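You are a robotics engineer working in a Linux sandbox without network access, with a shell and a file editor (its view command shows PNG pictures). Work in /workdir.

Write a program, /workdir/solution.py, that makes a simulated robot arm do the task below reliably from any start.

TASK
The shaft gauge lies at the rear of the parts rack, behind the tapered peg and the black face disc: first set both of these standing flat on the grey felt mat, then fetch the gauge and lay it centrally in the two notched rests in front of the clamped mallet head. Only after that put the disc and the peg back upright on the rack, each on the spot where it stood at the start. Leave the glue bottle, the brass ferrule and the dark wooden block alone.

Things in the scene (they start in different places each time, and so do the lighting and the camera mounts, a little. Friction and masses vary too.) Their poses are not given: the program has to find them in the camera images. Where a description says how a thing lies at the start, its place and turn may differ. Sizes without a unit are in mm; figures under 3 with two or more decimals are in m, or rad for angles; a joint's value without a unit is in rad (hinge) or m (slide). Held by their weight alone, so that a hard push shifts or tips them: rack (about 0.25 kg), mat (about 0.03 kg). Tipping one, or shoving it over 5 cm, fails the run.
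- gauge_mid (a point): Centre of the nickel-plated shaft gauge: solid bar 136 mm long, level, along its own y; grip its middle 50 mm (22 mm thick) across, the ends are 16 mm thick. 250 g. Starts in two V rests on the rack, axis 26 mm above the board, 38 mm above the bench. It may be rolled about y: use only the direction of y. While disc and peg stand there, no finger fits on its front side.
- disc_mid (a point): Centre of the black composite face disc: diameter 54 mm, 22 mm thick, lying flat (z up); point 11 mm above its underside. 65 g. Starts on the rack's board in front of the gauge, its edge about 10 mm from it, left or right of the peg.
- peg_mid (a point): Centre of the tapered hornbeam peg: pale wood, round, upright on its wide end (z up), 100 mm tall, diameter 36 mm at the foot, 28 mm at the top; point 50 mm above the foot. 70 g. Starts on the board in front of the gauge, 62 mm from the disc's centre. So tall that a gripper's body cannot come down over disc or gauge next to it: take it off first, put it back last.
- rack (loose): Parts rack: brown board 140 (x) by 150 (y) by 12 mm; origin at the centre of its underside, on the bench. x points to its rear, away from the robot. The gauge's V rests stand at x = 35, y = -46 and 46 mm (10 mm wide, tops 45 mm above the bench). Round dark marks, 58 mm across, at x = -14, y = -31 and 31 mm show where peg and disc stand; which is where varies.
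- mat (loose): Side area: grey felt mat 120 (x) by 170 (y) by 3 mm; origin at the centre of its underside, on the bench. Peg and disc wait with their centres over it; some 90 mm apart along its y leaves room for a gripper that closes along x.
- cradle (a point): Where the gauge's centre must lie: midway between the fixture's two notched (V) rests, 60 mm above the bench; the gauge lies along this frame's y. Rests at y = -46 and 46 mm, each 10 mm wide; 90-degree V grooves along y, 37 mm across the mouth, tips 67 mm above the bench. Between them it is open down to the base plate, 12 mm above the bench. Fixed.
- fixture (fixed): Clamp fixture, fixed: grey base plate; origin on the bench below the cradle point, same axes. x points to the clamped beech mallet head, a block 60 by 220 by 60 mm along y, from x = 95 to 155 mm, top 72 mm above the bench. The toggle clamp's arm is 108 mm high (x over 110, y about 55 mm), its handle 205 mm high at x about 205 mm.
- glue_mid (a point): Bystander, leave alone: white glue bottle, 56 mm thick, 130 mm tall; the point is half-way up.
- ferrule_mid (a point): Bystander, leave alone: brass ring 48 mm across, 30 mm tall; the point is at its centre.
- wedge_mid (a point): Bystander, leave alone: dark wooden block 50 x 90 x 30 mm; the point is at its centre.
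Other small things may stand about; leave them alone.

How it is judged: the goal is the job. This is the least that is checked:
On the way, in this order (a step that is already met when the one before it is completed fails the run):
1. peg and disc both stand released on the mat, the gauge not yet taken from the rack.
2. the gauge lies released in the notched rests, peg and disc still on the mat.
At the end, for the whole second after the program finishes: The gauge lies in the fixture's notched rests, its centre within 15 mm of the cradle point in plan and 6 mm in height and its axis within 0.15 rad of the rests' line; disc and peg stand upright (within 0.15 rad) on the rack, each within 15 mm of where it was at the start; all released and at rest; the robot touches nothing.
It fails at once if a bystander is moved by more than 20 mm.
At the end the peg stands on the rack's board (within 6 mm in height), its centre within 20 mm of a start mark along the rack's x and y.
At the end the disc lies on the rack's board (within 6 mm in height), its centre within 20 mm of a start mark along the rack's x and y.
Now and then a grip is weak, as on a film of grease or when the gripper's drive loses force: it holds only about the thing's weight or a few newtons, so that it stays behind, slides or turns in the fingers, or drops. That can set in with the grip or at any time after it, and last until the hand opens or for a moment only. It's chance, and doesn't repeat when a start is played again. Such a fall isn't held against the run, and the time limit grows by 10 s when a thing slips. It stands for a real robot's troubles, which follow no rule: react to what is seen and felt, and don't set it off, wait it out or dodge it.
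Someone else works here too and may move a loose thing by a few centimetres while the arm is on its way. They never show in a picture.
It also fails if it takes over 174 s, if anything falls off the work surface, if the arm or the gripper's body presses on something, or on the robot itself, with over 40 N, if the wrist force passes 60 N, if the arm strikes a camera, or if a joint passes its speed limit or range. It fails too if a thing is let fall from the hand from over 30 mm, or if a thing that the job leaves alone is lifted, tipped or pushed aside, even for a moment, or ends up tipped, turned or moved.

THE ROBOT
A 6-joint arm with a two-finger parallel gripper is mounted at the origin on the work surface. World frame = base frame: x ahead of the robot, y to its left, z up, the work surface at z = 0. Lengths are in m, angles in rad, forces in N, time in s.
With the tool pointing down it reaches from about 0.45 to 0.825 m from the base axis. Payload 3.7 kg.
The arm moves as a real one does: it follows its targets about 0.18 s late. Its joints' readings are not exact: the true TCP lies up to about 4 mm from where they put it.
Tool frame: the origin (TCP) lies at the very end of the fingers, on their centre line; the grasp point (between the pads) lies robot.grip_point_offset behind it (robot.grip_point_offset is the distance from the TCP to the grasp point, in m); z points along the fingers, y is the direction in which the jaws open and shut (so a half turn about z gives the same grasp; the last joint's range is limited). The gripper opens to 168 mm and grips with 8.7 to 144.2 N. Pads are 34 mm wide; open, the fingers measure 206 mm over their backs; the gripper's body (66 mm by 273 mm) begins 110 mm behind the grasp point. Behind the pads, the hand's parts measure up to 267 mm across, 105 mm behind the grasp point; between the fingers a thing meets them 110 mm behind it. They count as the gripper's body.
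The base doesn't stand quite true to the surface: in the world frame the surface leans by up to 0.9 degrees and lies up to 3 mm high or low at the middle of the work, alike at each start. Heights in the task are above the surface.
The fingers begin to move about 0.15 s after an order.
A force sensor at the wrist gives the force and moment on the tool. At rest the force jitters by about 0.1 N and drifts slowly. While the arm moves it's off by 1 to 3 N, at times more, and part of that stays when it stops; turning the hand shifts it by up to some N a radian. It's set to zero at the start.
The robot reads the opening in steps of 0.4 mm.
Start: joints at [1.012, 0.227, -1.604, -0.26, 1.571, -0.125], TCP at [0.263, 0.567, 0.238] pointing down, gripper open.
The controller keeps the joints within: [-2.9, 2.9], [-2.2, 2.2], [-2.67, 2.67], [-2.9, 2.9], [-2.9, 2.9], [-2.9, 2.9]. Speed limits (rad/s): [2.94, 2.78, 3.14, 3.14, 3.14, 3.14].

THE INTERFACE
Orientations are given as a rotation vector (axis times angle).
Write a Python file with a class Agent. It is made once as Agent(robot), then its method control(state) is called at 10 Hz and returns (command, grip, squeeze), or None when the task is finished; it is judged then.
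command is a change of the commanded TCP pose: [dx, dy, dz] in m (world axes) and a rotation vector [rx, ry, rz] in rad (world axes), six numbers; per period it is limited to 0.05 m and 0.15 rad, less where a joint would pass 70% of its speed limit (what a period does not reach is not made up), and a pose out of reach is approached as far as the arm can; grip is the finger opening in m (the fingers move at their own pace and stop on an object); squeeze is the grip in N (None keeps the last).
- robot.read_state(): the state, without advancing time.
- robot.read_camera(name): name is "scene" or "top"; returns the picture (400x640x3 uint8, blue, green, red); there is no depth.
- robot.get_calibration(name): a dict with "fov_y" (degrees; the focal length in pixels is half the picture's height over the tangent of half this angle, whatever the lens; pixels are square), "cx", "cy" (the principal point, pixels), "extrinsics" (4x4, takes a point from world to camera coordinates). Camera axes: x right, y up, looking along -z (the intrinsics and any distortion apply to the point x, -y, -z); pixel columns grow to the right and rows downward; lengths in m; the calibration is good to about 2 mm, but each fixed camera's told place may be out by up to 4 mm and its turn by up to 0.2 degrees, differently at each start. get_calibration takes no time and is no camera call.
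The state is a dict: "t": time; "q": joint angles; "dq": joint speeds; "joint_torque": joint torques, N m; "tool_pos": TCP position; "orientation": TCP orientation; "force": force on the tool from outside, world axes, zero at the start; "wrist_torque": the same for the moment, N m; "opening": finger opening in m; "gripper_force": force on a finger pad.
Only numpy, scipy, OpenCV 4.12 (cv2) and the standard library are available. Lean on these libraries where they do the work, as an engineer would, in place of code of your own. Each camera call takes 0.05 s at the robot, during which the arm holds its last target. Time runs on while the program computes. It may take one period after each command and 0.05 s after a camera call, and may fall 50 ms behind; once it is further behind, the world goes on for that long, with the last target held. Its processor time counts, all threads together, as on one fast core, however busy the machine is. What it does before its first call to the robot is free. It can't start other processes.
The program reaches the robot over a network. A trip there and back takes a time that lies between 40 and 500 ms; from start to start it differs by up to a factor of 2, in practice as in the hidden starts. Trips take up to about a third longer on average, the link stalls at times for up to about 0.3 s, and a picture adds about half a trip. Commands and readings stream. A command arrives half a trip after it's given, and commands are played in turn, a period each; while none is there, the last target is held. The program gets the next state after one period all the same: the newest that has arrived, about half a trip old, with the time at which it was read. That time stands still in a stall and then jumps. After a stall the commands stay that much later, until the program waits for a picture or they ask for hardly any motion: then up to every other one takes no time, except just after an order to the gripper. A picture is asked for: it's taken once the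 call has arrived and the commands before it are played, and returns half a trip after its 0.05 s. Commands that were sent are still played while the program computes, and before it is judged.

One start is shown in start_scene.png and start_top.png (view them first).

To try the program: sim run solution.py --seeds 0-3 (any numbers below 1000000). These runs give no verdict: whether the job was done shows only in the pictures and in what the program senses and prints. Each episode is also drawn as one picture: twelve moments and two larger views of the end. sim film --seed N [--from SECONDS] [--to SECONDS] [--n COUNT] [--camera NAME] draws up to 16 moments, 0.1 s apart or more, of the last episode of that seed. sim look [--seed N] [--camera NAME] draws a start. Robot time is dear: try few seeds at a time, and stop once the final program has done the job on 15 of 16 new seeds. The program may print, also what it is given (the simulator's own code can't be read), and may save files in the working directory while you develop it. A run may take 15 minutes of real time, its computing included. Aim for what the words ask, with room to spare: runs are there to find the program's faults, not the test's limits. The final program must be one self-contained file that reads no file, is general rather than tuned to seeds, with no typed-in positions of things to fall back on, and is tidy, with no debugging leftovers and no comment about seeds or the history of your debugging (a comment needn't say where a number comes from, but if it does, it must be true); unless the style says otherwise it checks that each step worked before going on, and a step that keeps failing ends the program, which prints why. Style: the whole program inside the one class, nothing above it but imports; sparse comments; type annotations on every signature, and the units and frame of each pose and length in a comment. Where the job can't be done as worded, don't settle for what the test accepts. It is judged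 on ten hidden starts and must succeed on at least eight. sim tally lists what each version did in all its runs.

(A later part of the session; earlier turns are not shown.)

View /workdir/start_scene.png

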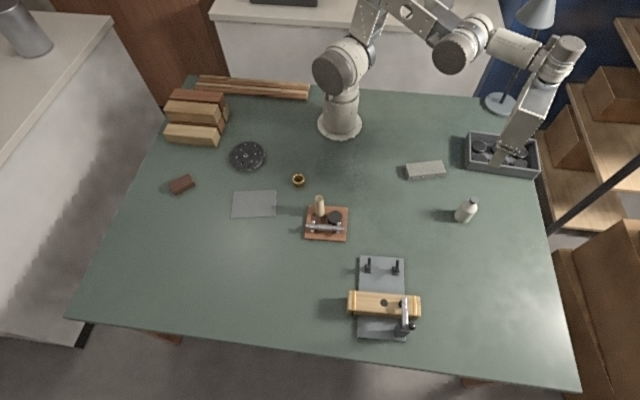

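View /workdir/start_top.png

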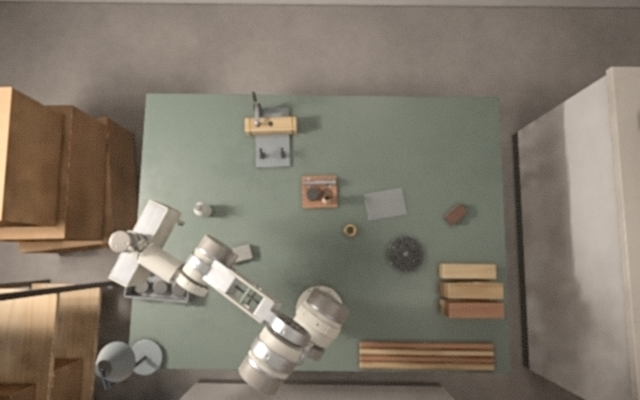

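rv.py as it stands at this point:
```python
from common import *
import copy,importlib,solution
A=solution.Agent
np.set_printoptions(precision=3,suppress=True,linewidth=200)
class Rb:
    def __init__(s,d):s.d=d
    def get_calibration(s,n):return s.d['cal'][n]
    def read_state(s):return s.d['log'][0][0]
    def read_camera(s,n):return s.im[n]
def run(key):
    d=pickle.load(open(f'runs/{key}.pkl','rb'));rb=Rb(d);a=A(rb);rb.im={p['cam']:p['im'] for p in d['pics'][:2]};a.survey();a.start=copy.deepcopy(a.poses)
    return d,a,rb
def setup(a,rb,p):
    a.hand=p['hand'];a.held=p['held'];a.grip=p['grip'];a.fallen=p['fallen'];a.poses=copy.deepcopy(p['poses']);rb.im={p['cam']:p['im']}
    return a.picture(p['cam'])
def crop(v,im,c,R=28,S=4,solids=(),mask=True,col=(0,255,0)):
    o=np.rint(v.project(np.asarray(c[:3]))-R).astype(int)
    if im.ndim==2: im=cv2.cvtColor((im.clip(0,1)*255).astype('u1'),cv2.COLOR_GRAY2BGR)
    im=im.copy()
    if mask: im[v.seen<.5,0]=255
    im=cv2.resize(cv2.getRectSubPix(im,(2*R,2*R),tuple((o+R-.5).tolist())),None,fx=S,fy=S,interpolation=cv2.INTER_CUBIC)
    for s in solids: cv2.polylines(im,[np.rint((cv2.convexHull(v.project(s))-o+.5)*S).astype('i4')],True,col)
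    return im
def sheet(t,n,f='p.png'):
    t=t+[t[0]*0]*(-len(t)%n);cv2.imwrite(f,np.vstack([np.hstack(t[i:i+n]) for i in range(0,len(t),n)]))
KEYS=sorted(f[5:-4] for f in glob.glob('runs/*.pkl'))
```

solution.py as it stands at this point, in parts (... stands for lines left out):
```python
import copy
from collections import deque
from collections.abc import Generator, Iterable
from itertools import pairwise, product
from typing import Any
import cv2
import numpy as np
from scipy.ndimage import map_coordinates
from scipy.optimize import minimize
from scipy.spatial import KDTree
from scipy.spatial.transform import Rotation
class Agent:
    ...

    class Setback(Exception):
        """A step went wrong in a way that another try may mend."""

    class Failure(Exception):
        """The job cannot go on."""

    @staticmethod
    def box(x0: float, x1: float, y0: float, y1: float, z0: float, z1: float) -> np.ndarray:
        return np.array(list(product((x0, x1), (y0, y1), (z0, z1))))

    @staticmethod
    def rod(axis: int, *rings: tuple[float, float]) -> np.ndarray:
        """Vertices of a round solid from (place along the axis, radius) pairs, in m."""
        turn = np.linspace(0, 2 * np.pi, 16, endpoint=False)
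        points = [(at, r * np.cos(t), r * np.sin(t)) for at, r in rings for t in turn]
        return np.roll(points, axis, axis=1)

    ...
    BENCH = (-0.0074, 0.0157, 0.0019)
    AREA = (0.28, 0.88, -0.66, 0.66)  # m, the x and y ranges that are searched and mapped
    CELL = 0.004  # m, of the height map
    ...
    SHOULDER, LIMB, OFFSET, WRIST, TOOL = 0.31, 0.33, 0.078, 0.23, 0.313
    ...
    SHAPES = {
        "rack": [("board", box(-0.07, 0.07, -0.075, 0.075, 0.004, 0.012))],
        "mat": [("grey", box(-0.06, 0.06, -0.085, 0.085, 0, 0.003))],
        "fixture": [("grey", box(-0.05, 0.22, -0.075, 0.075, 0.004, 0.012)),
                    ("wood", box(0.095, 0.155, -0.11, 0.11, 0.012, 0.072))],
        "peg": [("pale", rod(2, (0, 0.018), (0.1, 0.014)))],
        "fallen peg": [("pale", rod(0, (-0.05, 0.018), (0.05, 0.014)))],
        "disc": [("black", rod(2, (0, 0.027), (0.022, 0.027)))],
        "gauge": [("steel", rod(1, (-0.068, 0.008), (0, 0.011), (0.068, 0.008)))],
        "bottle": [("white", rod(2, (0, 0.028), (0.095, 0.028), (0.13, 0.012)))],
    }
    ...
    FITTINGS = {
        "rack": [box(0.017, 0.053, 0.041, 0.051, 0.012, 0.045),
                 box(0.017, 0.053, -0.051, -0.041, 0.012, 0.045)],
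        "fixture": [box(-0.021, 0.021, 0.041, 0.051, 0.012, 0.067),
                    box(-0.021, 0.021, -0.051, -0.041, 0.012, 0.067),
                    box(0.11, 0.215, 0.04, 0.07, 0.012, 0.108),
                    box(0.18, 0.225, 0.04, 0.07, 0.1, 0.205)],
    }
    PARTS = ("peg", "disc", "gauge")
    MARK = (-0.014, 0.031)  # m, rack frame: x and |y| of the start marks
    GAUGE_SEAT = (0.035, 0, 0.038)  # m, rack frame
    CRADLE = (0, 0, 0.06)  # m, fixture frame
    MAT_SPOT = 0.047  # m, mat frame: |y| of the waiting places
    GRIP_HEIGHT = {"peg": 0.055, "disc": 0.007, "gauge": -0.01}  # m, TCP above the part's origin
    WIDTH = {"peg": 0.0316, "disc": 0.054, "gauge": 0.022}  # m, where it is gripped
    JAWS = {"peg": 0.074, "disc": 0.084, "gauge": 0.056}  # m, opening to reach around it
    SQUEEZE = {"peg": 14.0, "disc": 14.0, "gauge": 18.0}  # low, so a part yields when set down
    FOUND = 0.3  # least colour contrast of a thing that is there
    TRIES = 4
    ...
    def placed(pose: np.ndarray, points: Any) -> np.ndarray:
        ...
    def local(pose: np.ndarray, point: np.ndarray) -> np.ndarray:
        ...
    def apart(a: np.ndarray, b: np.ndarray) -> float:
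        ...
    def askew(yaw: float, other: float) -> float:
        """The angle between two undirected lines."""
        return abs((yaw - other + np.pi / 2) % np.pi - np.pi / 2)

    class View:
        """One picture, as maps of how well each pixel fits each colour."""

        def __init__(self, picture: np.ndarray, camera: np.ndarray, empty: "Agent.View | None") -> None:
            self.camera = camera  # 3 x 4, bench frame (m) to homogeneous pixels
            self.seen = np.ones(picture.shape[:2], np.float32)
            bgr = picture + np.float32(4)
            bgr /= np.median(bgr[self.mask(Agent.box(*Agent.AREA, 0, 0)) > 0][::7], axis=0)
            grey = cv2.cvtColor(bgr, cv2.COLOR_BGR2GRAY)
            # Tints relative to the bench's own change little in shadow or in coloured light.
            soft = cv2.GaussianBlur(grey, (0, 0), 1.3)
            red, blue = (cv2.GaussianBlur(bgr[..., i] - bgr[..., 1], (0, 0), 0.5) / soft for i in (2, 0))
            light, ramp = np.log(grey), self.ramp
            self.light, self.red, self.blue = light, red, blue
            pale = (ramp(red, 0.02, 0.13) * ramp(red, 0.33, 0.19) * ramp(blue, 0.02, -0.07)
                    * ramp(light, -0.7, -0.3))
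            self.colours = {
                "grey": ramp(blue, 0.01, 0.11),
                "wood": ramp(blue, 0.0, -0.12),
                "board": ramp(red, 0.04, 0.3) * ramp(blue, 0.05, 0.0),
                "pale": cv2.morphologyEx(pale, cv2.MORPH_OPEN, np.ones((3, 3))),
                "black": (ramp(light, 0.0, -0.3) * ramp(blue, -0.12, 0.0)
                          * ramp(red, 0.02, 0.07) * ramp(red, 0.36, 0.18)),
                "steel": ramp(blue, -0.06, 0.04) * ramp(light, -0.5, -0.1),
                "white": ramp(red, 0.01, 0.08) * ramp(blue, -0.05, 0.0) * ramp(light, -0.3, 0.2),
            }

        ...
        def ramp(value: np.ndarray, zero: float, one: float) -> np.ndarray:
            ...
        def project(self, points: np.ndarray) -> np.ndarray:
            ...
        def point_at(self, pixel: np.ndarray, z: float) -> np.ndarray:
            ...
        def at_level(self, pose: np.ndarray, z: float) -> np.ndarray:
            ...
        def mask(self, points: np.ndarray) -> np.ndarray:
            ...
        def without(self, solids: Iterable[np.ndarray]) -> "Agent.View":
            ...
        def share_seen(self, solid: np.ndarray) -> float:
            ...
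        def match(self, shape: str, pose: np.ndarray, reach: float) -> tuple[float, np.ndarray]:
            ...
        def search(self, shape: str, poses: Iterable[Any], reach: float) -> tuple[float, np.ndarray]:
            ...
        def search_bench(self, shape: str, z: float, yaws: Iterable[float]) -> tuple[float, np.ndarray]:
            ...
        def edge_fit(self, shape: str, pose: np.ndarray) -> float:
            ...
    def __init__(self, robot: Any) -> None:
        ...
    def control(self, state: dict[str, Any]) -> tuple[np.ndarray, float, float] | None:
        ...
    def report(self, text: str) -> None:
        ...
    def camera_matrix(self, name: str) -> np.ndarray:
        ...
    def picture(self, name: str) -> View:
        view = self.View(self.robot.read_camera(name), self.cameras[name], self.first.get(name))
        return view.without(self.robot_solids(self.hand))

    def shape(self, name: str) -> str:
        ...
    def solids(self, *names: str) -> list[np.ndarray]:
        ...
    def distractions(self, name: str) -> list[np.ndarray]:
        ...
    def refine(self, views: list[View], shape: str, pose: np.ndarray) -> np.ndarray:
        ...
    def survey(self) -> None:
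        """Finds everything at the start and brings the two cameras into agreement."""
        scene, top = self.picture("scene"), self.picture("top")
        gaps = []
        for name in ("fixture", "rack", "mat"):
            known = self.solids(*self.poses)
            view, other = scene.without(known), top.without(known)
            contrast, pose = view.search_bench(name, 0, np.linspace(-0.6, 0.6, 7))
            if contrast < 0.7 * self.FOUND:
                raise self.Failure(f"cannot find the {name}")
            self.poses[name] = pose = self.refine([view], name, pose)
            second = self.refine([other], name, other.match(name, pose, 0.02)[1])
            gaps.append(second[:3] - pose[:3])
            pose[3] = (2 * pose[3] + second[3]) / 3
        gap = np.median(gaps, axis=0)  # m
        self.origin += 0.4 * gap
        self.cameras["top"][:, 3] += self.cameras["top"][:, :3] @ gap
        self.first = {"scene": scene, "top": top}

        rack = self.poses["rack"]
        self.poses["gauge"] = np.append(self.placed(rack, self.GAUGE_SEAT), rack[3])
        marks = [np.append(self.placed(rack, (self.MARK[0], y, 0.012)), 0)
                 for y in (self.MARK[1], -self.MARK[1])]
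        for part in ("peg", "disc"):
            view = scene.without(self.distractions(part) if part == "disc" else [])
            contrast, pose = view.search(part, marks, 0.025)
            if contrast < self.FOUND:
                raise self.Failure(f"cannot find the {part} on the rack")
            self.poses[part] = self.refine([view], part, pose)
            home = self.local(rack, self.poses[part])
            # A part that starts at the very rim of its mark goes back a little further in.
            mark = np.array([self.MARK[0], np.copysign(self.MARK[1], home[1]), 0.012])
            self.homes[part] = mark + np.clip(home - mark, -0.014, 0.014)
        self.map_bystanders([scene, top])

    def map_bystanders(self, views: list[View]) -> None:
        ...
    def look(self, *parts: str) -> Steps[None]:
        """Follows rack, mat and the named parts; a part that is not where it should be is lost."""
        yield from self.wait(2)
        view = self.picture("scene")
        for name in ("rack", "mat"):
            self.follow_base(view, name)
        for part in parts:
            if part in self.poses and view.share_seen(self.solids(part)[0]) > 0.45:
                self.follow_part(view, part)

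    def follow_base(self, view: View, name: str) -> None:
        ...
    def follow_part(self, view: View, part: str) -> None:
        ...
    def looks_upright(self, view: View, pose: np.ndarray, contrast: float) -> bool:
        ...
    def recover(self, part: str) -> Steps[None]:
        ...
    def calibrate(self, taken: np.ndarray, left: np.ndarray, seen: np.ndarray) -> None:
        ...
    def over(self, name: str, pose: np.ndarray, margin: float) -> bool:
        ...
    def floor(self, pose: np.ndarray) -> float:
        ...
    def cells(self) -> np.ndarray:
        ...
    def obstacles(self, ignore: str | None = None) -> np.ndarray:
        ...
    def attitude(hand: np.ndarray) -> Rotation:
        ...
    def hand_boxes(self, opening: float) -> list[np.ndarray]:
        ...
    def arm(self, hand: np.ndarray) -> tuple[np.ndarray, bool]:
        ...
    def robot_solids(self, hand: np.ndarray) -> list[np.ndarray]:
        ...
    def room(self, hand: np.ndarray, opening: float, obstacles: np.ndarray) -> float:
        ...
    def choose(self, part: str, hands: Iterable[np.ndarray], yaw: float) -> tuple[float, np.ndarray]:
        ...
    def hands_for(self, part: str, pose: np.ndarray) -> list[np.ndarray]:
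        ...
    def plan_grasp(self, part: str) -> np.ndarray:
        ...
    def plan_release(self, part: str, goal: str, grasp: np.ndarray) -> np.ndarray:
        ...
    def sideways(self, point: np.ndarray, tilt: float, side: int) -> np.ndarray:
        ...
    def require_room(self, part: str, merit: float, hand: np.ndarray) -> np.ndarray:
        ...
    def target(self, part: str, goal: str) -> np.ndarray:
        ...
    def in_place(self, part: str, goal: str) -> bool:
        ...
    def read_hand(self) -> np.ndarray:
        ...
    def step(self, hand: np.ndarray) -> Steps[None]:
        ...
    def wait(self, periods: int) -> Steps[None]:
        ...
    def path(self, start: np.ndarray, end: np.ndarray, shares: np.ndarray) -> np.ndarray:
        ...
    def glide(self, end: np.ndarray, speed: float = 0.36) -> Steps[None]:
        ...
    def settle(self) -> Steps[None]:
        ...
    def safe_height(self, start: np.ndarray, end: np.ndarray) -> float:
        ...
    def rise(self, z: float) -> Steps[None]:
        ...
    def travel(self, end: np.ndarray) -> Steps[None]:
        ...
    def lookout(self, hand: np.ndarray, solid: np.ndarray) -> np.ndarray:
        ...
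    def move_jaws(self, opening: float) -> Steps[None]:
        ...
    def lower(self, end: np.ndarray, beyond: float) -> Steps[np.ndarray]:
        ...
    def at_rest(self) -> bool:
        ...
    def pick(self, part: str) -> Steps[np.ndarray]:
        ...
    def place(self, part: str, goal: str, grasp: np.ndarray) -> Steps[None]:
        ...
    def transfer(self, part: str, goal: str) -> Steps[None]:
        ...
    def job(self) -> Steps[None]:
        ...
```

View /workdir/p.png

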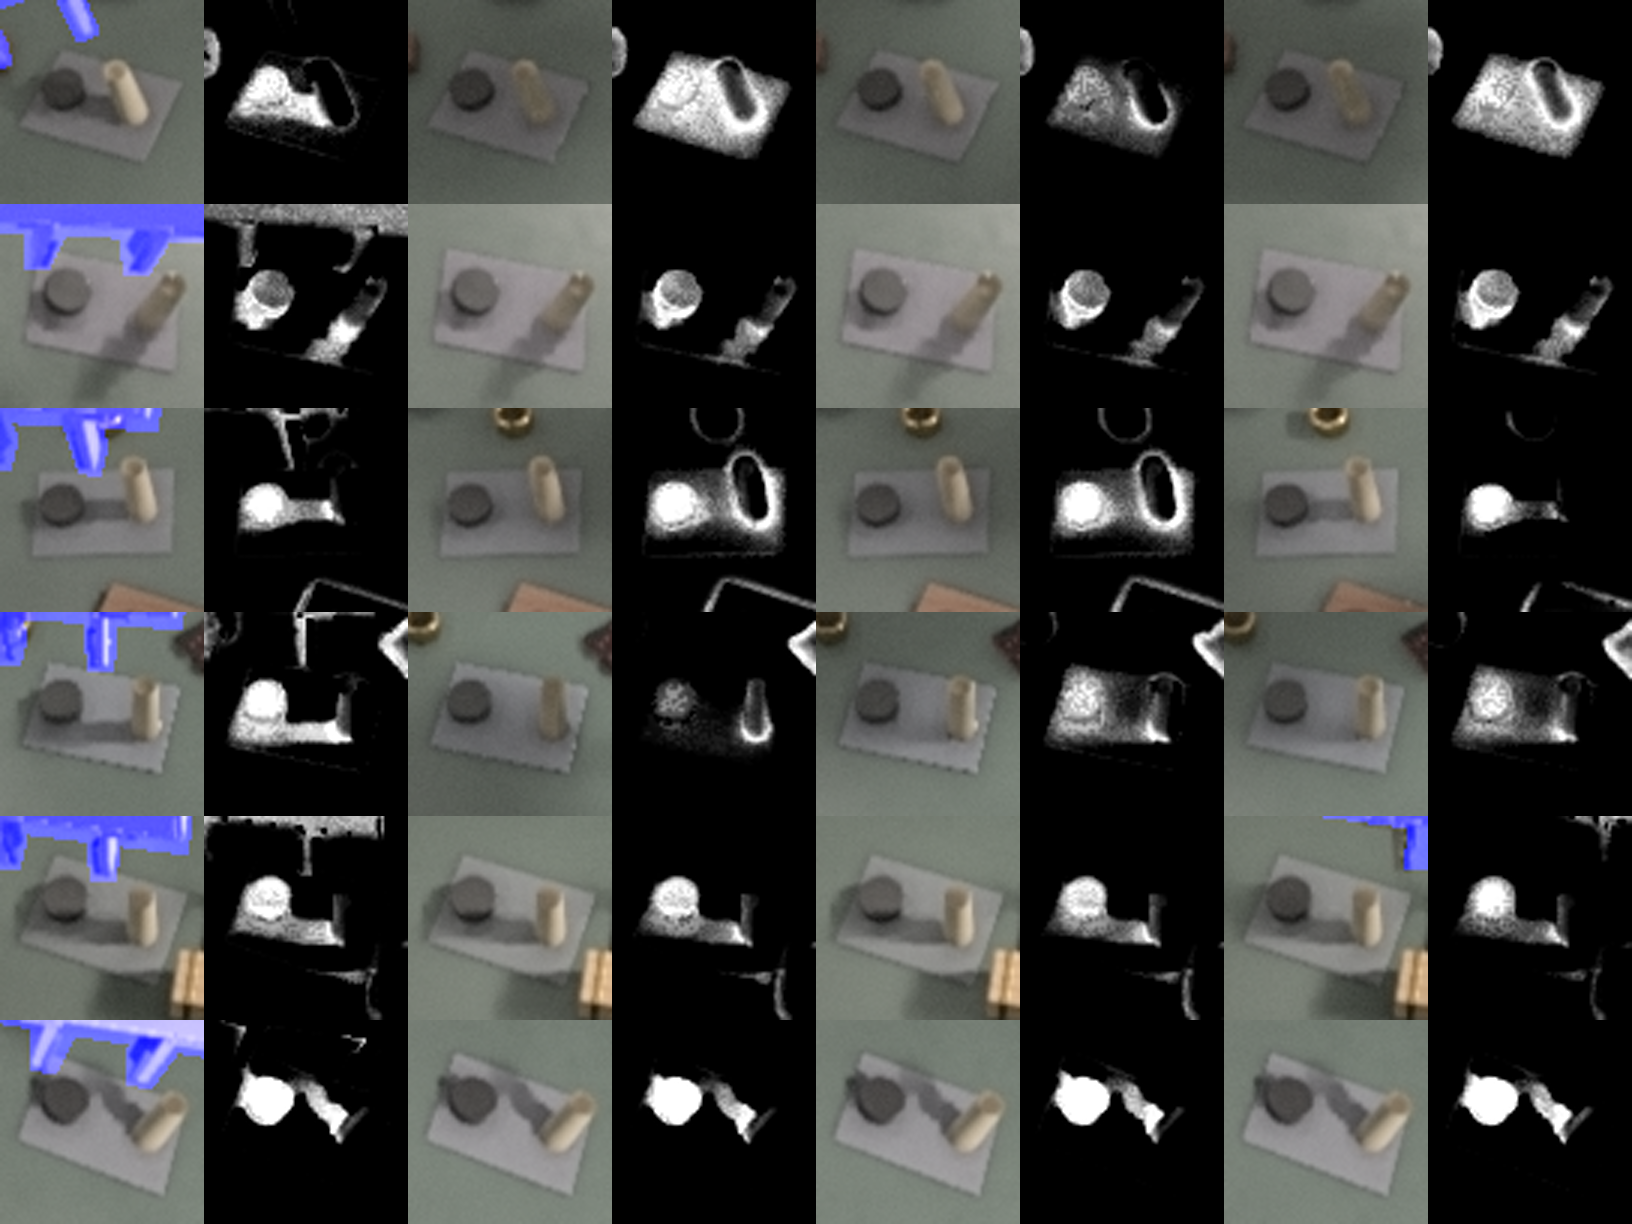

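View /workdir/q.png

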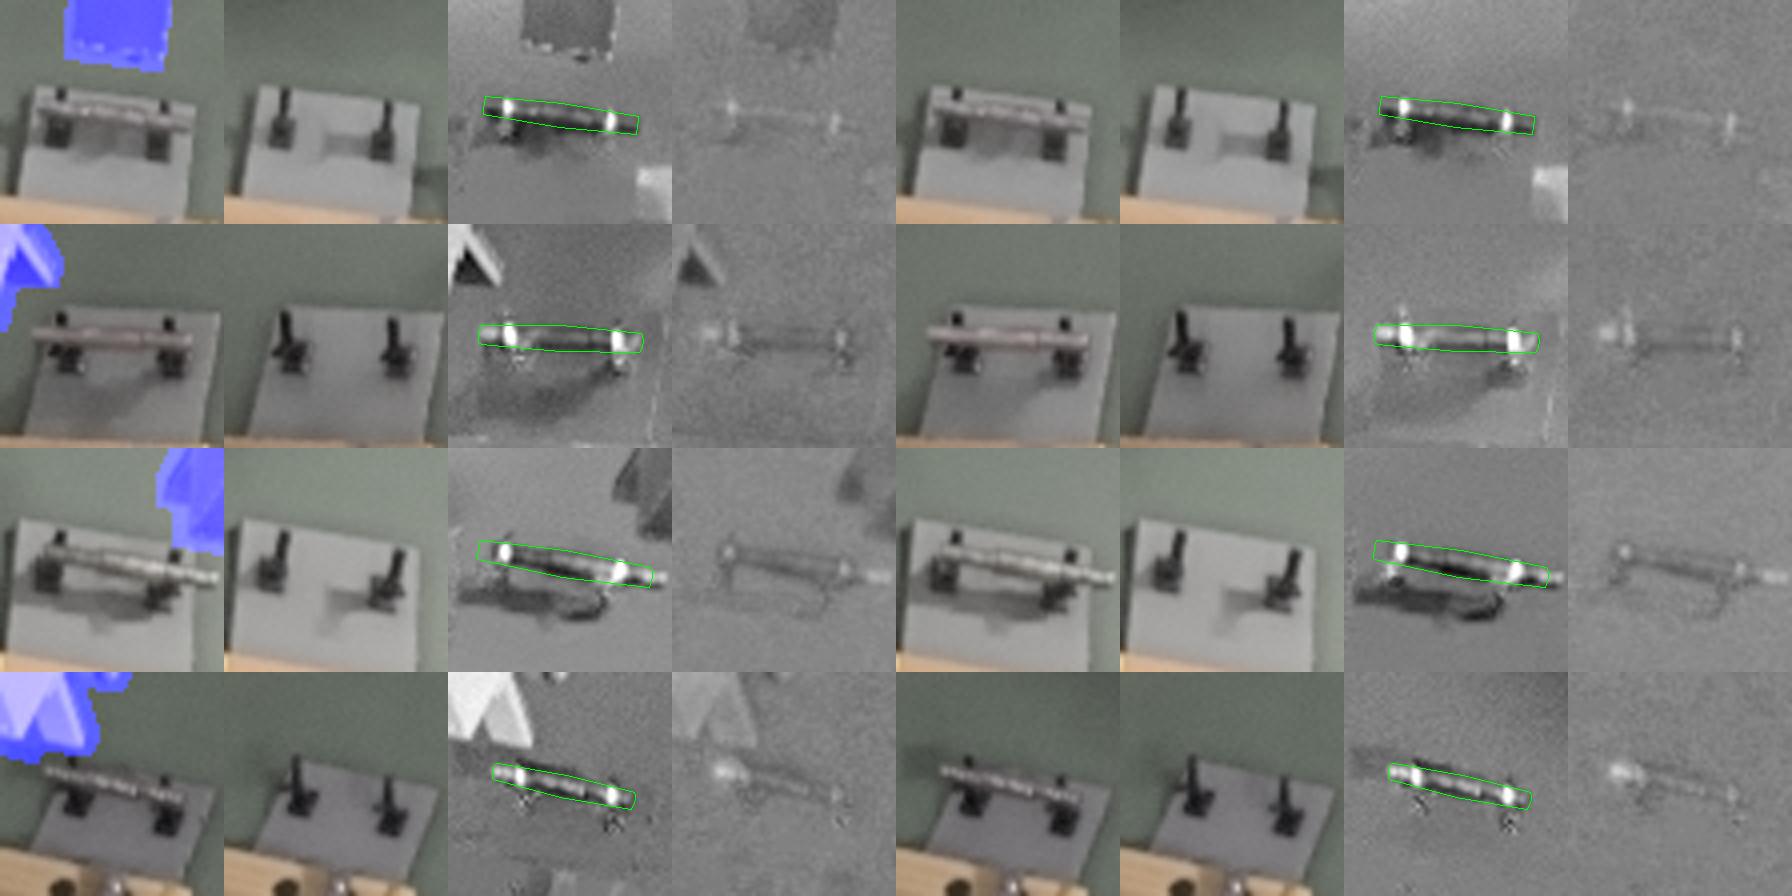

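```bash
cd /workdir; python3 - <<'E'
s=open('solution.py').read()
a=s.index("        def __init__(self, picture");b=s.index("        @staticmethod\n        def ramp")
s=s[:a]+'''        def __init__(self, picture: np.ndarray, camera: np.ndarray) -> None:
            self.camera = camera  # 3 x 4, bench frame (m) to homogeneous pixels
            self.seen = np.ones(picture.shape[:2], np.float32)
            bgr = picture + np.float32(4)
            bgr /= np.median(bgr[self.mask(Agent.box(*Agent.AREA, 0, 0)) > 0][::7], axis=0)
            grey = cv2.cvtColor(bgr, cv2.COLOR_BGR2GRAY)
            # Tints relative to the bench's own change little in shadow or in coloured light.
            soft = cv2.GaussianBlur(grey, (0, 0), 1.3)
            red, blue = (cv2.GaussianBlur(bgr[..., i] - bgr[..., 1], (0, 0), 0.7) / soft for i in (2, 0))
            self.light, self.red, self.blue, ramp = np.log(grey), red, blue, self.ramp
            self.colours = {
                "grey": ramp(blue, 0.01, 0.11),
                "wood": ramp(blue, 0.0, -0.12),
                "board": ramp(red, 0.04, 0.3) * ramp(blue, 0.05, 0.0),
                "white": ramp(red, 0.01, 0.08) * ramp(blue, -0.05, 0.0) * ramp(self.light, -0.3, 0.2),
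            }

        def add_part_colours(self, rack: np.ndarray, mat: np.ndarray, plate: np.ndarray,
                             first: "Agent.View") -> None:
            """What sets a part off depends on what it lies on: given as vertices (m)."""
            light, red, blue, ramp = self.light, self.red, self.blue, self.ramp
            on_rack, on_mat, on_plate = (cv2.dilate(self.mask(solid), np.ones((size, size))) > 0
                                         for solid, size in ((rack, 3), (mat, 5), (plate, 5)))
            board_red = max(np.percentile(red[on_rack], 80), 0.22)
            unbrown = ramp(red - blue, 1.15 * board_red, 0.3 * board_red)
            ungreen = ramp(red + blue, 0.02, 0.1)
            pale = ramp(red, 0.01, 0.12) * ramp(blue, 0.09, -0.07) * ramp(light, -0.9, -0.4)
            pale[on_rack] *= (ramp(red, board_red, 0.62 * board_red) * ramp(blue, 0.0, -0.06))[on_rack]
            dark = ramp(cv2.morphologyEx(light, cv2.MORPH_BLACKHAT, np.ones((25, 25))), 0.05, 0.7)
            streak = [ramp(np.abs(level - cv2.blur(level, (15, 15))), 0.03, 0.2)
                      for level in (light, light - first.light)]
            self.colours |= {
                "pale": cv2.morphologyEx(pale, cv2.MORPH_OPEN, np.ones((3, 3))),
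                "black": ungreen * np.where(on_rack, unbrown * ramp(light, 0.3, -0.1),
                                            dark * ramp(blue, -0.08, -0.02)),
                "steel": np.select([on_plate, on_mat, on_rack], [streak[1], streak[0], unbrown * ungreen],
                                   ungreen * ramp(blue, -0.04, 0.02)),
            }

'''+s[b:]
s=s.replace('''        view = self.View(self.robot.read_camera(name), self.cameras[name], self.first.get(name))
        return view.without(self.robot_solids(self.hand))
''','''        view = self.View(self.robot.read_camera(name), self.cameras[name])
        return view.without(self.robot_solids(self.hand))

    def tint(self, view: View, name: str) -> None:
        view.add_part_colours(*(self.solids(base)[0] for base in ("rack", "mat", "fixture")), self.first[name])
''')
s=s.replace('''        self.first = {"scene": scene, "top": top}
''','''        self.first = {"scene": scene, "top": top}
        for name, view in self.first.items():
            self.tint(view, name)
''')
s=s.replace('''            self.follow_base(view, name)
''','''            self.follow_base(view, name)
        self.tint(view, "scene")
''')
open('solution.py','w').write(s)
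E
cat > t4.py <<'E'
from rv import *
import sys
part=sys.argv[1];col=A.SHAPES[part][0][0]
T=[]
for k in KEYS:
    d,a,rb=run(k);print(k,{n:(h[:2]*1000).round(1) for n,h in a.homes.items()});last=None;out=[]
    for p in d['pics']:
        if p['cam']!='scene':continue
        v=setup(a,rb,p)
        if not a.poses: a.poses=copy.deepcopy(a.start)
        if part not in a.poses: continue
        for n in('rack','mat'): a.follow_base(v,n)
        a.tint(v,'scene');sh=v.share_seen(a.solids(part)[0])
        if sh<.3:continue
        w=v.without(a.distractions(part));old=a.poses[part]
        sc,q=w.match(part,old,.05);q=a.refine([w],part,q)
        base='rack' if a.over('rack',old,0) else 'mat' if a.over('mat',old,-.02) else 'fixture'
        loc=a.local(a.poses[base],q)[:2]*1000
        out.append(f"{base[0]}{p['t']:.0f}:{sh:.1f}|{sc:.2f}({loc[0]:.0f},{loc[1]:.0f})")
        if base!=last or sc<.3 :
            a.poses[part]=q;T+=[crop(v,p['im'],old,R=25,solids=a.solids(part)),crop(v,v.colours[col],old,R=25,mask=False)]
        last=base
    print('   ',' '.join(out))
sheet(T[:72],8,part+'.png')
E
for p in disc peg gauge; do OMP_NUM_THREADS=1 python3 t4.py $p >$p.txt 2>&1 & done; wait; cat disc.txt peg.txt gauge.txt
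```

View /workdir/disc.png

```text
33601 {'peg': array([-11. , -29.4]), 'disc': array([-7.4, 31. ])}
    r0:1.0|0.75(-7,31) r4:1.0|0.75(-8,32) r4:1.0|0.77(-8,31) r12:1.0|0.76(-8,30) r14:1.0|0.75(-8,30) r21:1.0|0.75(-8,30) r24:1.0|0.76(-8,30) r26:1.0|0.67(-8,30) m43:1.0|0.54(3,-48) m47:1.0|0.61(2,-48) m48:1.0|0.46(2,-47) m56:1.0|0.58(2,-48) m61:1.0|0.58(2,-48) m63:1.0|0.63(2,-48) m65:0.9|0.55(3,-47) m67:1.0|0.58(3,-48) m68:0.9|0.57(3,-47) m71:1.0|0.35(-25,-32) m73:1.0|0.55(3,-48) m76:1.0|0.62(2,-48) m77:0.9|0.52(3,-47)
39165 {'peg': array([ -8.4, -29.6]), 'disc': array([-6.2, 31.7])}
    r0:1.0|0.70(-6,32) r4:1.0|0.67(-5,32) r5:1.0|0.67(-5,31) r13:1.0|0.70(-7,30) r14:1.0|0.71(-7,30) r20:1.0|0.71(-7,30) r23:1.0|0.69(-7,30) r23:1.0|0.67(-6,31) r26:1.0|0.63(-7,30) r27:1.0|0.53(-9,31) m42:1.0|0.42(15,-58) m44:1.0|0.43(-3,-47) m46:1.0|0.42(-3,-48) m50:1.0|0.42(-3,-47) m55:1.0|0.41(-3,-48) m57:1.0|0.41(16,-57) m58:1.0|0.41(11,-48) r72:1.0|0.54(-26,23) r73:1.0|0.54(-26,23) r74:1.0|0.52(-26,22) r84:1.0|0.54(-4,29) r86:1.0|0.58(-5,29) r87:1.0|0.59(-6,29) r92:1.0|0.56(-4,28) r93:1.0|0.57(-4,27) r100:1.0|0.54(-4,32)
64883 {'peg': array([-28. , -43.2]), 'disc': array([-11.6,  31.3])}
    r0:1.0|0.72(-12,31) r4:1.0|0.72(-12,31) r5:1.0|0.73(-12,31) r13:1.0|0.72(-12,31) r14:1.0|0.62(-12,31) r20:1.0|0.63(-12,31) r22:1.0|0.63(-11,29) r23:1.0|0.57(-21,26) m33:1.0|0.63(-1,-50) m36:1.0|0.57(-2,-50) m36:1.0|0.57(-1,-49) m48:1.0|0.63(-1,-50) m53:1.0|0.61(-1,-50) m55:1.0|0.62(-1,-50) m57:1.0|0.67(-0,-51) r70:1.0|0.70(-12,29) r71:1.0|0.70(-12,29) r72:1.0|0.70(-12,29) r76:1.0|0.70(-12,29) r78:1.0|0.70(-13,30) r82:1.0|0.70(-12,29)
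71620 {'peg': array([-13.7,  35.9]), 'disc': array([ -5.8, -32.5])}
    r0:1.0|0.64(-6,-33) r3:1.0|0.67(-6,-33) r4:1.0|0.66(-6,-33) r10:1.0|0.67(-8,-32) r11:1.0|0.69(-9,-32) r17:1.0|0.67(-9,-33) r19:1.0|0.66(-6,-32) r20:0.9|0.62(-7,-36) m31:1.0|0.47(2,-52) m33:1.0|0.46(1,-51) m41:1.0|0.52(0,-51) m41:1.0|0.50(0,-51) m44:1.0|0.51(1,-52) m45:1.0|0.49(1,-52) m50:1.0|0.51(1,-52) m50:1.0|0.50(1,-52)
71949 {'peg': array([-16.1, -31.1]), 'disc': array([-9.6, 32. ])}
    r0:1.0|0.62(-9,32) r5:1.0|0.63(-9,31) r6:1.0|0.53(-10,30) r15:1.0|0.55(-11,30) r17:1.0|0.55(-11,30) r22:1.0|0.53(-10,31) r25:1.0|0.56(-10,30) r26:1.0|0.54(-6,30) m38:1.0|0.39(0,-49) m40:1.0|0.40(0,-49) m40:1.0|0.42(-0,-49) m43:1.0|0.59(-0,-48)
74835 {'peg': array([-28. ,  34.9]), 'disc': array([-10.4, -30.6])}
    r0:1.0|0.72(-10,-31) r4:1.0|0.73(-10,-31) r5:1.0|0.73(-10,-31) r10:1.0|0.72(-11,-31) r11:1.0|0.72(-11,-31) r16:1.0|0.72(-11,-31) r18:1.0|0.73(-11,-31) r20:1.0|0.72(-9,-33) m31:1.0|0.71(-1,-51) m33:1.0|0.73(-1,-51) m35:1.0|0.72(-1,-51) m40:1.0|0.72(-1,-51) m45:1.0|0.72(-1,-51) m48:1.0|0.71(-1,-51) m50:1.0|0.76(-0,-50) r63:1.0|0.63(-12,-34) r65:1.0|0.61(-12,-34) r66:1.0|0.61(-12,-33) r71:1.0|0.61(-12,-34) r72:1.0|0.63(-11,-37) r77:1.0|0.63(-12,-35)
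33601 {'peg': array([-11. , -29.4]), 'disc': array([-7.4, 31. ])}
    r0:1.0|0.66(-13,-30) r4:1.0|0.65(-13,-30) r4:1.0|0.65(-12,-30) m21:1.0|0.59(-1,44) m24:1.0|0.59(-0,44) m26:1.0|0.64(-2,43) m34:1.0|0.61(-1,44) m36:1.0|0.59(0,44) m43:1.0|0.62(-1,44) m47:1.0|0.59(-2,42) m48:1.0|0.55(0,44) m56:1.0|0.56(-1,43) m61:1.0|0.55(-1,43) m63:1.0|0.60(-1,45) m65:0.9|0.59(3,48) m67:1.0|0.60(-1,44) m68:0.9|0.59(3,48) m71:1.0|0.54(-1,45) m73:0.9|0.60(0,45) m76:1.0|0.60(-1,44) m77:0.9|0.59(3,48)
39165 {'peg': array([ -8.4, -29.6]), 'disc': array([-6.2, 31.7])}
    r0:1.0|0.67(-14,-31) r4:1.0|0.63(-16,-31) r5:1.0|0.62(-15,-31) m20:1.0|0.45(5,51) m26:1.0|0.49(5,51) m27:1.0|0.48(5,51) m35:1.0|0.47(4,51) m37:1.0|0.46(8,49) m42:1.0|0.48(5,51) m44:1.0|0.51(5,51) m46:1.0|0.53(5,51) m50:1.0|0.51(5,51) m55:1.0|0.50(5,51) m57:1.0|0.50(4,51) m58:0.8|0.48(7,49) m65:1.0|0.50(5,51) m66:1.0|0.52(5,51) m72:1.0|0.49(5,51) m73:1.0|0.50(5,51) m74:1.0|0.52(5,51) m78:1.0|0.50(5,51) m79:1.0|0.50(5,51) m84:1.0|0.50(5,51) m86:1.0|0.49(5,50) m87:1.0|0.48(6,50) r100:1.0|0.65(-8,-31)
64883 {'peg': array([-28. , -43.2]), 'disc': array([-11.6,  31.3])}
    r0:1.0|0.66(-32,-43) r4:1.0|0.61(-32,-43) r5:1.0|0.63(-32,-43) m20:1.0|0.62(0,48) m27:1.0|0.61(0,48) m29:0.8|0.61(3,49) m33:1.0|0.61(1,48) m36:1.0|0.63(-1,48) m36:1.0|0.64(-1,48) m39:0.3|0.47(0,49) m48:1.0|0.59(1,49) m53:1.0|0.62(1,48) m55:1.0|0.61(0,48) m57:0.8|0.59(2,48) m71:1.0|0.61(1,48) m72:1.0|0.61(1,48) r82:1.0|0.65(-26,-41)
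71620 {'peg': array([-13.7,  35.9]), 'disc': array([ -5.8, -32.5])}
    r0:1.0|0.58(-14,36) r3:1.0|0.56(-15,36) r4:1.0|0.57(-14,36) m17:1.0|0.61(6,56) m19:1.0|0.60(8,57) m20:1.0|0.58(7,57) m25:1.0|0.60(6,56) m26:1.0|0.61(8,56) m31:1.0|0.60(7,56) m33:1.0|0.48(10,56) m37:1.0|0.61(7,56) m37:1.0|0.60(6,56) m41:1.0|0.62(6,56) m41:1.0|0.63(4,56) m44:1.0|0.57(8,56) m45:1.0|0.56(8,56) m50:1.0|0.60(5,56) m50:1.0|0.60(6,56)
71949 {'peg': array([-16.1, -31.1]), 'disc': array([-9.6, 32. ])}
    r0:1.0|0.64(-19,-34) r5:1.0|0.62(-17,-34) r6:1.0|0.66(-16,-33) m22:1.0|0.57(3,51) m25:1.0|0.58(5,51) m26:1.0|0.57(5,51) m31:1.0|0.58(4,50) m32:1.0|0.57(5,51) m38:1.0|0.58(4,51) m40:1.0|0.56(5,51) m40:1.0|0.56(4,51) m43:1.0|0.56(5,51)
74835 {'peg': array([-28. ,  34.9]), 'disc': array([-10.4, -30.6])}
    r0:1.0|0.65(-35,35) r4:1.0|0.65(-35,35) r5:1.0|0.65(-35,35) m16:1.0|0.61(-1,53) m18:1.0|0.62(-1,52) m20:1.0|0.63(-1,52) m24:1.0|0.63(-1,53) m26:1.0|0.62(2,52) m31:1.0|0.64(-1,52) m33:1.0|0.64(-1,53) m35:1.0|0.64(-1,53) m40:1.0|0.62(-1,53) m45:1.0|0.64(-1,53) m48:1.0|0.64(-1,52) m50:1.0|0.62(1,52) m56:1.0|0.62(-1,52) m58:1.0|0.63(-0,52) m63:1.0|0.62(-1,52) m65:1.0|0.64(-0,53) m66:1.0|0.63(-0,53) r77:1.0|0.66(-25,34)
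33601 {'peg': array([-11. , -29.4]), 'disc': array([-7.4, 31. ])}
    r0:1.0|0.67(37,9) r4:1.0|0.66(36,10) r4:1.0|0.65(37,12) r12:1.0|0.67(36,9) r14:1.0|0.65(36,9) r21:1.0|0.66(36,9) r24:1.0|0.64(36,11) r26:1.0|0.64(36,13) r34:1.0|0.65(37,13) r36:1.0|0.64(36,12) r43:1.0|0.64(36,9) r47:1.0|0.63(36,10) f61:1.0|0.42(6,0) f63:1.0|0.38(6,0) f65:1.0|0.38(6,0) f67:1.0|0.39(7,0) f68:1.0|0.39(6,0) f71:1.0|0.40(6,0) f73:1.0|0.39(7,0) f76:1.0|0.39(6,0) f77:1.0|0.39(6,0)
39165 {'peg': array([ -8.4, -29.6]), 'disc': array([-6.2, 31.7])}
    r0:1.0|0.67(35,-2) r4:1.0|0.66(36,-2) r5:1.0|0.66(36,-2) r13:1.0|0.62(36,-2) r14:1.0|0.62(36,-2) r20:1.0|0.63(36,-2) r23:1.0|0.60(36,-2) r23:1.0|0.59(36,-2) r26:1.0|0.60(36,-2) r27:1.0|0.60(34,-2) r35:1.0|0.62(34,-2) r37:1.0|0.65(34,-1) r42:1.0|0.63(34,-2) r44:1.0|0.63(34,-3) r46:0.3|0.17(36,38) f55:1.0|0.30(1,2) f57:1.0|0.35(2,-0) f58:1.0|0.34(3,0) f65:1.0|0.33(-12,-2) f66:1.0|0.35(21,21) f72:1.0|0.34(22,24) f73:1.0|0.33(-13,-0) f74:1.0|0.41(-12,-2) f78:1.0|0.42(-13,1) f79:1.0|0.36(21,25) f84:1.0|0.34(21,22) f86:1.0|0.36(2,-0) f87:1.0|0.35(2,-2) f92:1.0|0.32(2,-1) f93:1.0|0.39(-12,-3) f100:1.0|0.29(-17,23)
64883 {'peg': array([-28. , -43.2]), 'disc': array([-11.6,  31.3])}
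    r0:1.0|0.68(35,0) r4:1.0|0.68(36,-0) r5:1.0|0.70(36,0) r13:1.0|0.69(36,0) r39:1.0|0.64(37,0) r41:0.5|0.51(35,18) f53:1.0|0.32(-0,12) f55:1.0|0.31(0,12) f57:1.0|0.31(12,6) f63:1.0|0.31(12,2) f64:1.0|0.30(11,3) f70:1.0|0.31(11,3) f71:1.0|0.31(12,3) f72:1.0|0.32(12,2) f76:1.0|0.31(11,3) f78:1.0|0.31(11,3) f82:1.0|0.31(11,4)
71620 {'peg': array([-13.7,  35.9]), 'disc': array([ -5.8, -32.5])}
    r0:1.0|0.75(38,5) r3:1.0|0.73(37,6) r4:1.0|0.72(37,6) r10:1.0|0.73(37,6) r11:1.0|0.73(36,5) r17:1.0|0.73(36,7) r19:1.0|0.72(37,6) r20:1.0|0.74(36,5) r25:1.0|0.71(36,6) r26:1.0|0.72(36,6) r31:1.0|0.70(36,6) r33:1.0|0.73(36,5) r44:1.0|0.51(36,6) r45:0.5|0.33(36,33)
71949 {'peg': array([-16.1, -31.1]), 'disc': array([-9.6, 32. ])}
    r0:1.0|0.48(30,-20) r5:1.0|0.50(29,-34) f43:1.0|0.16(9,-115)
74835 {'peg': array([-28. ,  34.9]), 'disc': array([-10.4, -30.6])}
    r0:1.0|0.63(35,14) r4:1.0|0.63(35,14) r5:1.0|0.64(33,13) r10:1.0|0.65(35,14) r11:1.0|0.65(35,14) r16:1.0|0.64(36,15) r18:1.0|0.64(34,13) r20:1.0|0.62(34,13) r24:1.0|0.63(34,14) r26:1.0|0.66(32,14) r31:1.0|0.65(32,14) r33:1.0|0.64(35,15) f45:1.0|0.47(4,-4) f48:1.0|0.46(3,-4) f50:1.0|0.46(3,-4) f56:1.0|0.44(3,-4) f58:1.0|0.43(4,-3) f63:1.0|0.43(3,-3) f65:1.0|0.43(3,-3) f66:1.0|0.46(3,-4) f71:1.0|0.47(3,-4) f72:1.0|0.44(3,-4) f77:1.0|0.47(3,-4)
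```

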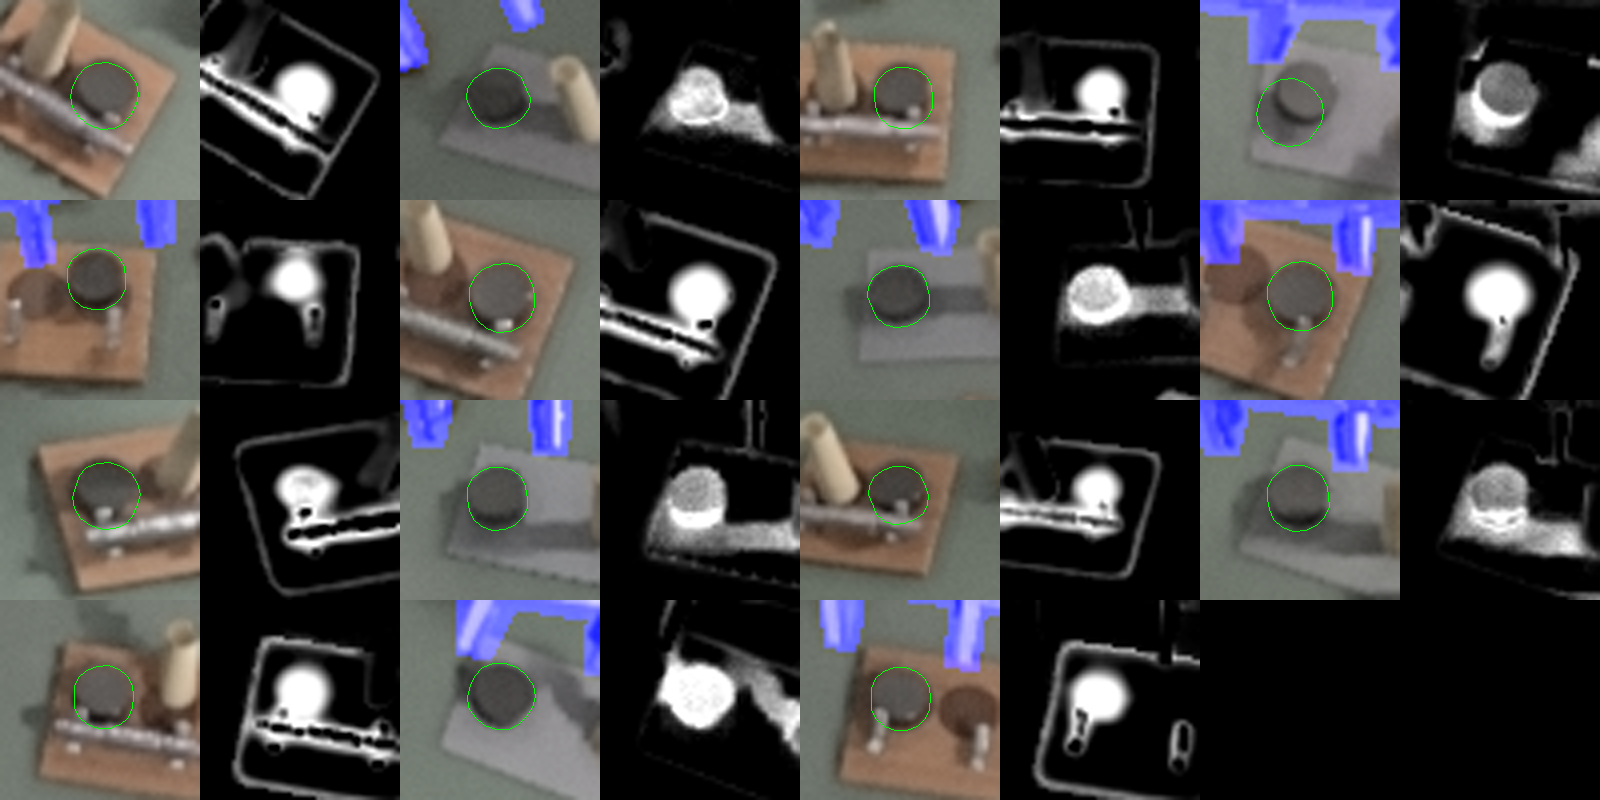

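```bash
cd /workdir; python3 - <<'E'
from rv import *
for k,t in(('71949',3.6),('71620',9.0)):
    d,a,rb=run(k)
    for st,h,g,held in d['log']:
        if abs(st['t']-t)<.45: print(k,round(st['t'],2),st['tool_pos']-a.poses['mat'][:3],np.linalg.norm(st['tool_pos']-a.poses['mat'][:3]).round(3))
for k in('74835','64883'):
    d,a,rb=run(k);print(k)
    for st,h,g,held in d['log']:
        if np.linalg.norm(st['force'])>8: print('  ',round(st['t'],1),st['force'].round(0),h.round(4),held,round(st['opening'],4),round(st['gripper_force'],1))
T=[]
for k in KEYS:
    d,a,rb=run(k)
    for i,c in enumerate(('scene','top')):
        T.append(crop(a.first[c],d['pics'][i]['im'],a.placed(a.poses['fixture'],(.12,0,.08)),R=50,S=4,solids=a.solids('fixture')[2:],mask=False))
sheet(T,4)
E
```

View /workdir/p.png

```text
71949 3.22 [-0.13   0.405  0.219] 0.478
71949 3.32 [-0.107  0.36   0.216] 0.433
71949 3.42 [-0.088  0.31   0.212] 0.386
71949 3.51 [-0.076  0.27   0.209] 0.35
71949 3.62 [-0.067  0.213  0.205] 0.303
71949 3.73 [-0.064  0.163  0.201] 0.266
71949 3.83 [-0.067  0.113  0.197] 0.237
71949 3.92 [-0.075  0.064  0.193] 0.216
71949 4.03 [-0.088  0.016  0.189] 0.209
71620 8.57 [0.021 0.256 0.145] 0.295
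71620 8.68 [0.019 0.225 0.145] 0.268
71620 8.78 [0.015 0.194 0.145] 0.243
71620 8.88 [0.009 0.164 0.145] 0.22
71620 8.97 [0.003 0.137 0.145] 0.199
71620 9.07 [-0.005  0.111  0.146] 0.183
71620 9.18 [-0.013  0.089  0.145] 0.171
71620 9.28 [-0.021  0.071  0.145] 0.163
71620 9.38 [-0.028  0.057  0.145] 0.158
74835
   14.1 [-2. -3. 10.] [ 0.57   0.414  0.058 -1.573  0.   ] None 0.0303 14.3
   14.2 [-2. -3. 11.] [ 0.57   0.414  0.058 -1.573  0.   ] None 0.0303 14.3
   14.2 [-1. -2.  8.] [ 0.57   0.414  0.058 -1.573  0.   ] None 0.0303 14.2
   29.1 [-1. -2.  8.] [ 0.548  0.323  0.01  -0.002  0.   ] disc 0.0535 14.0
   29.2 [-2. -3. 14.] [ 0.548  0.323  0.01  -0.002  0.   ] None 0.0535 14.1
   29.3 [-2. -2. 17.] [ 0.548  0.323  0.01  -0.002  0.   ] None 0.0535 14.1
   42.9 [-8.  6. 23.] [ 0.379 -0.32   0.05  -1.638  0.   ] None 0.0217 18.0
   42.9 [-8.  5. 24.] [ 0.379 -0.32   0.05  -1.638  0.   ] None 0.0217 18.0
   60.9 [-2. -0. 14.] [ 0.469  0.006  0.02  -0.002  0.   ] None 0.0535 14.0
   61.0 [-3. -0. 18.] [ 0.469  0.006  0.02  -0.002  0.   ] None 0.0535 14.0
   61.1 [ 3. -1. 11.] [ 0.469  0.006  0.02  -0.002  0.   ] None 0.0535 14.0
   74.8 [-3. -1. 16.] [ 0.455  0.072  0.067 -0.002  0.   ] peg 0.0303 14.2
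   74.9 [-3. -1. 17.] [ 0.455  0.072  0.067 -0.002  0.   ] None 0.0303 14.3
   75.0 [-5. -2. 23.] [ 0.455  0.072  0.067 -0.002  0.   ] None 0.0303 14.4
   75.1 [-4. -1. 22.] [ 0.455  0.072  0.067 -0.002  0.   ] None 0.0303 14.4
64883
   17.2 [-5.  0. 13.] [ 0.431 -0.14   0.058 -1.514  0.   ] None 0.0303 14.4
   17.3 [-7.  1. 21.] [ 0.431 -0.14   0.058 -1.514  0.   ] None 0.0303 14.6
   17.4 [-5.  0. 16.] [ 0.431 -0.14   0.058 -1.514  0.   ] None 0.0303 14.4
   31.5 [-2.  1.  9.] [ 0.447 -0.232  0.011  0.057  0.   ] disc 0.0535 14.0
   31.6 [-4.  2. 17.] [ 0.447 -0.232  0.011  0.057  0.   ] None 0.0535 14.0
   31.7 [-6.  3. 24.] [ 0.447 -0.232  0.011  0.057  0.   ] None 0.0535 14.0
   31.8 [ 1. -2.  9.] [ 0.447 -0.232  0.011  0.057  0.   ] None 0.0535 14.0
   50.9 [-14.  -5.  17.] [0.579 0.332 0.05  1.522 0.   ] gauge 0.0217 18.0
   51.0 [-19.  -7.  22.] [0.579 0.332 0.05  1.522 0.   ] None 0.0217 18.0
   51.1 [-19.  -6.  23.] [0.579 0.332 0.05  1.522 0.   ] None 0.0217 18.0
   51.2 [-10.  -3.  14.] [0.579 0.332 0.05  1.522 0.   ] None 0.0217 18.0
   67.3 [-2. -1.  9.] [ 0.616 -0.062  0.019  0.057  0.   ] disc 0.0535 14.0
   67.4 [-5. -0. 16.] [ 0.616 -0.062  0.019  0.057  0.   ] None 0.0535 14.0
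   67.5 [-6. -0. 20.] [ 0.616 -0.062  0.019  0.057  0.   ] None 0.0535 14.0
   80.5 [-2. -0.  9.] [ 0.586 -0.129  0.067  0.057  0.   ] None 0.0303 14.1
   80.6 [-3. -1. 13.] [ 0.586 -0.129  0.067  0.057  0.   ] None 0.0303 14.2
   80.7 [-2. -1. 10.] [ 0.586 -0.129  0.067  0.057  0.   ] None 0.0303 14.1
```

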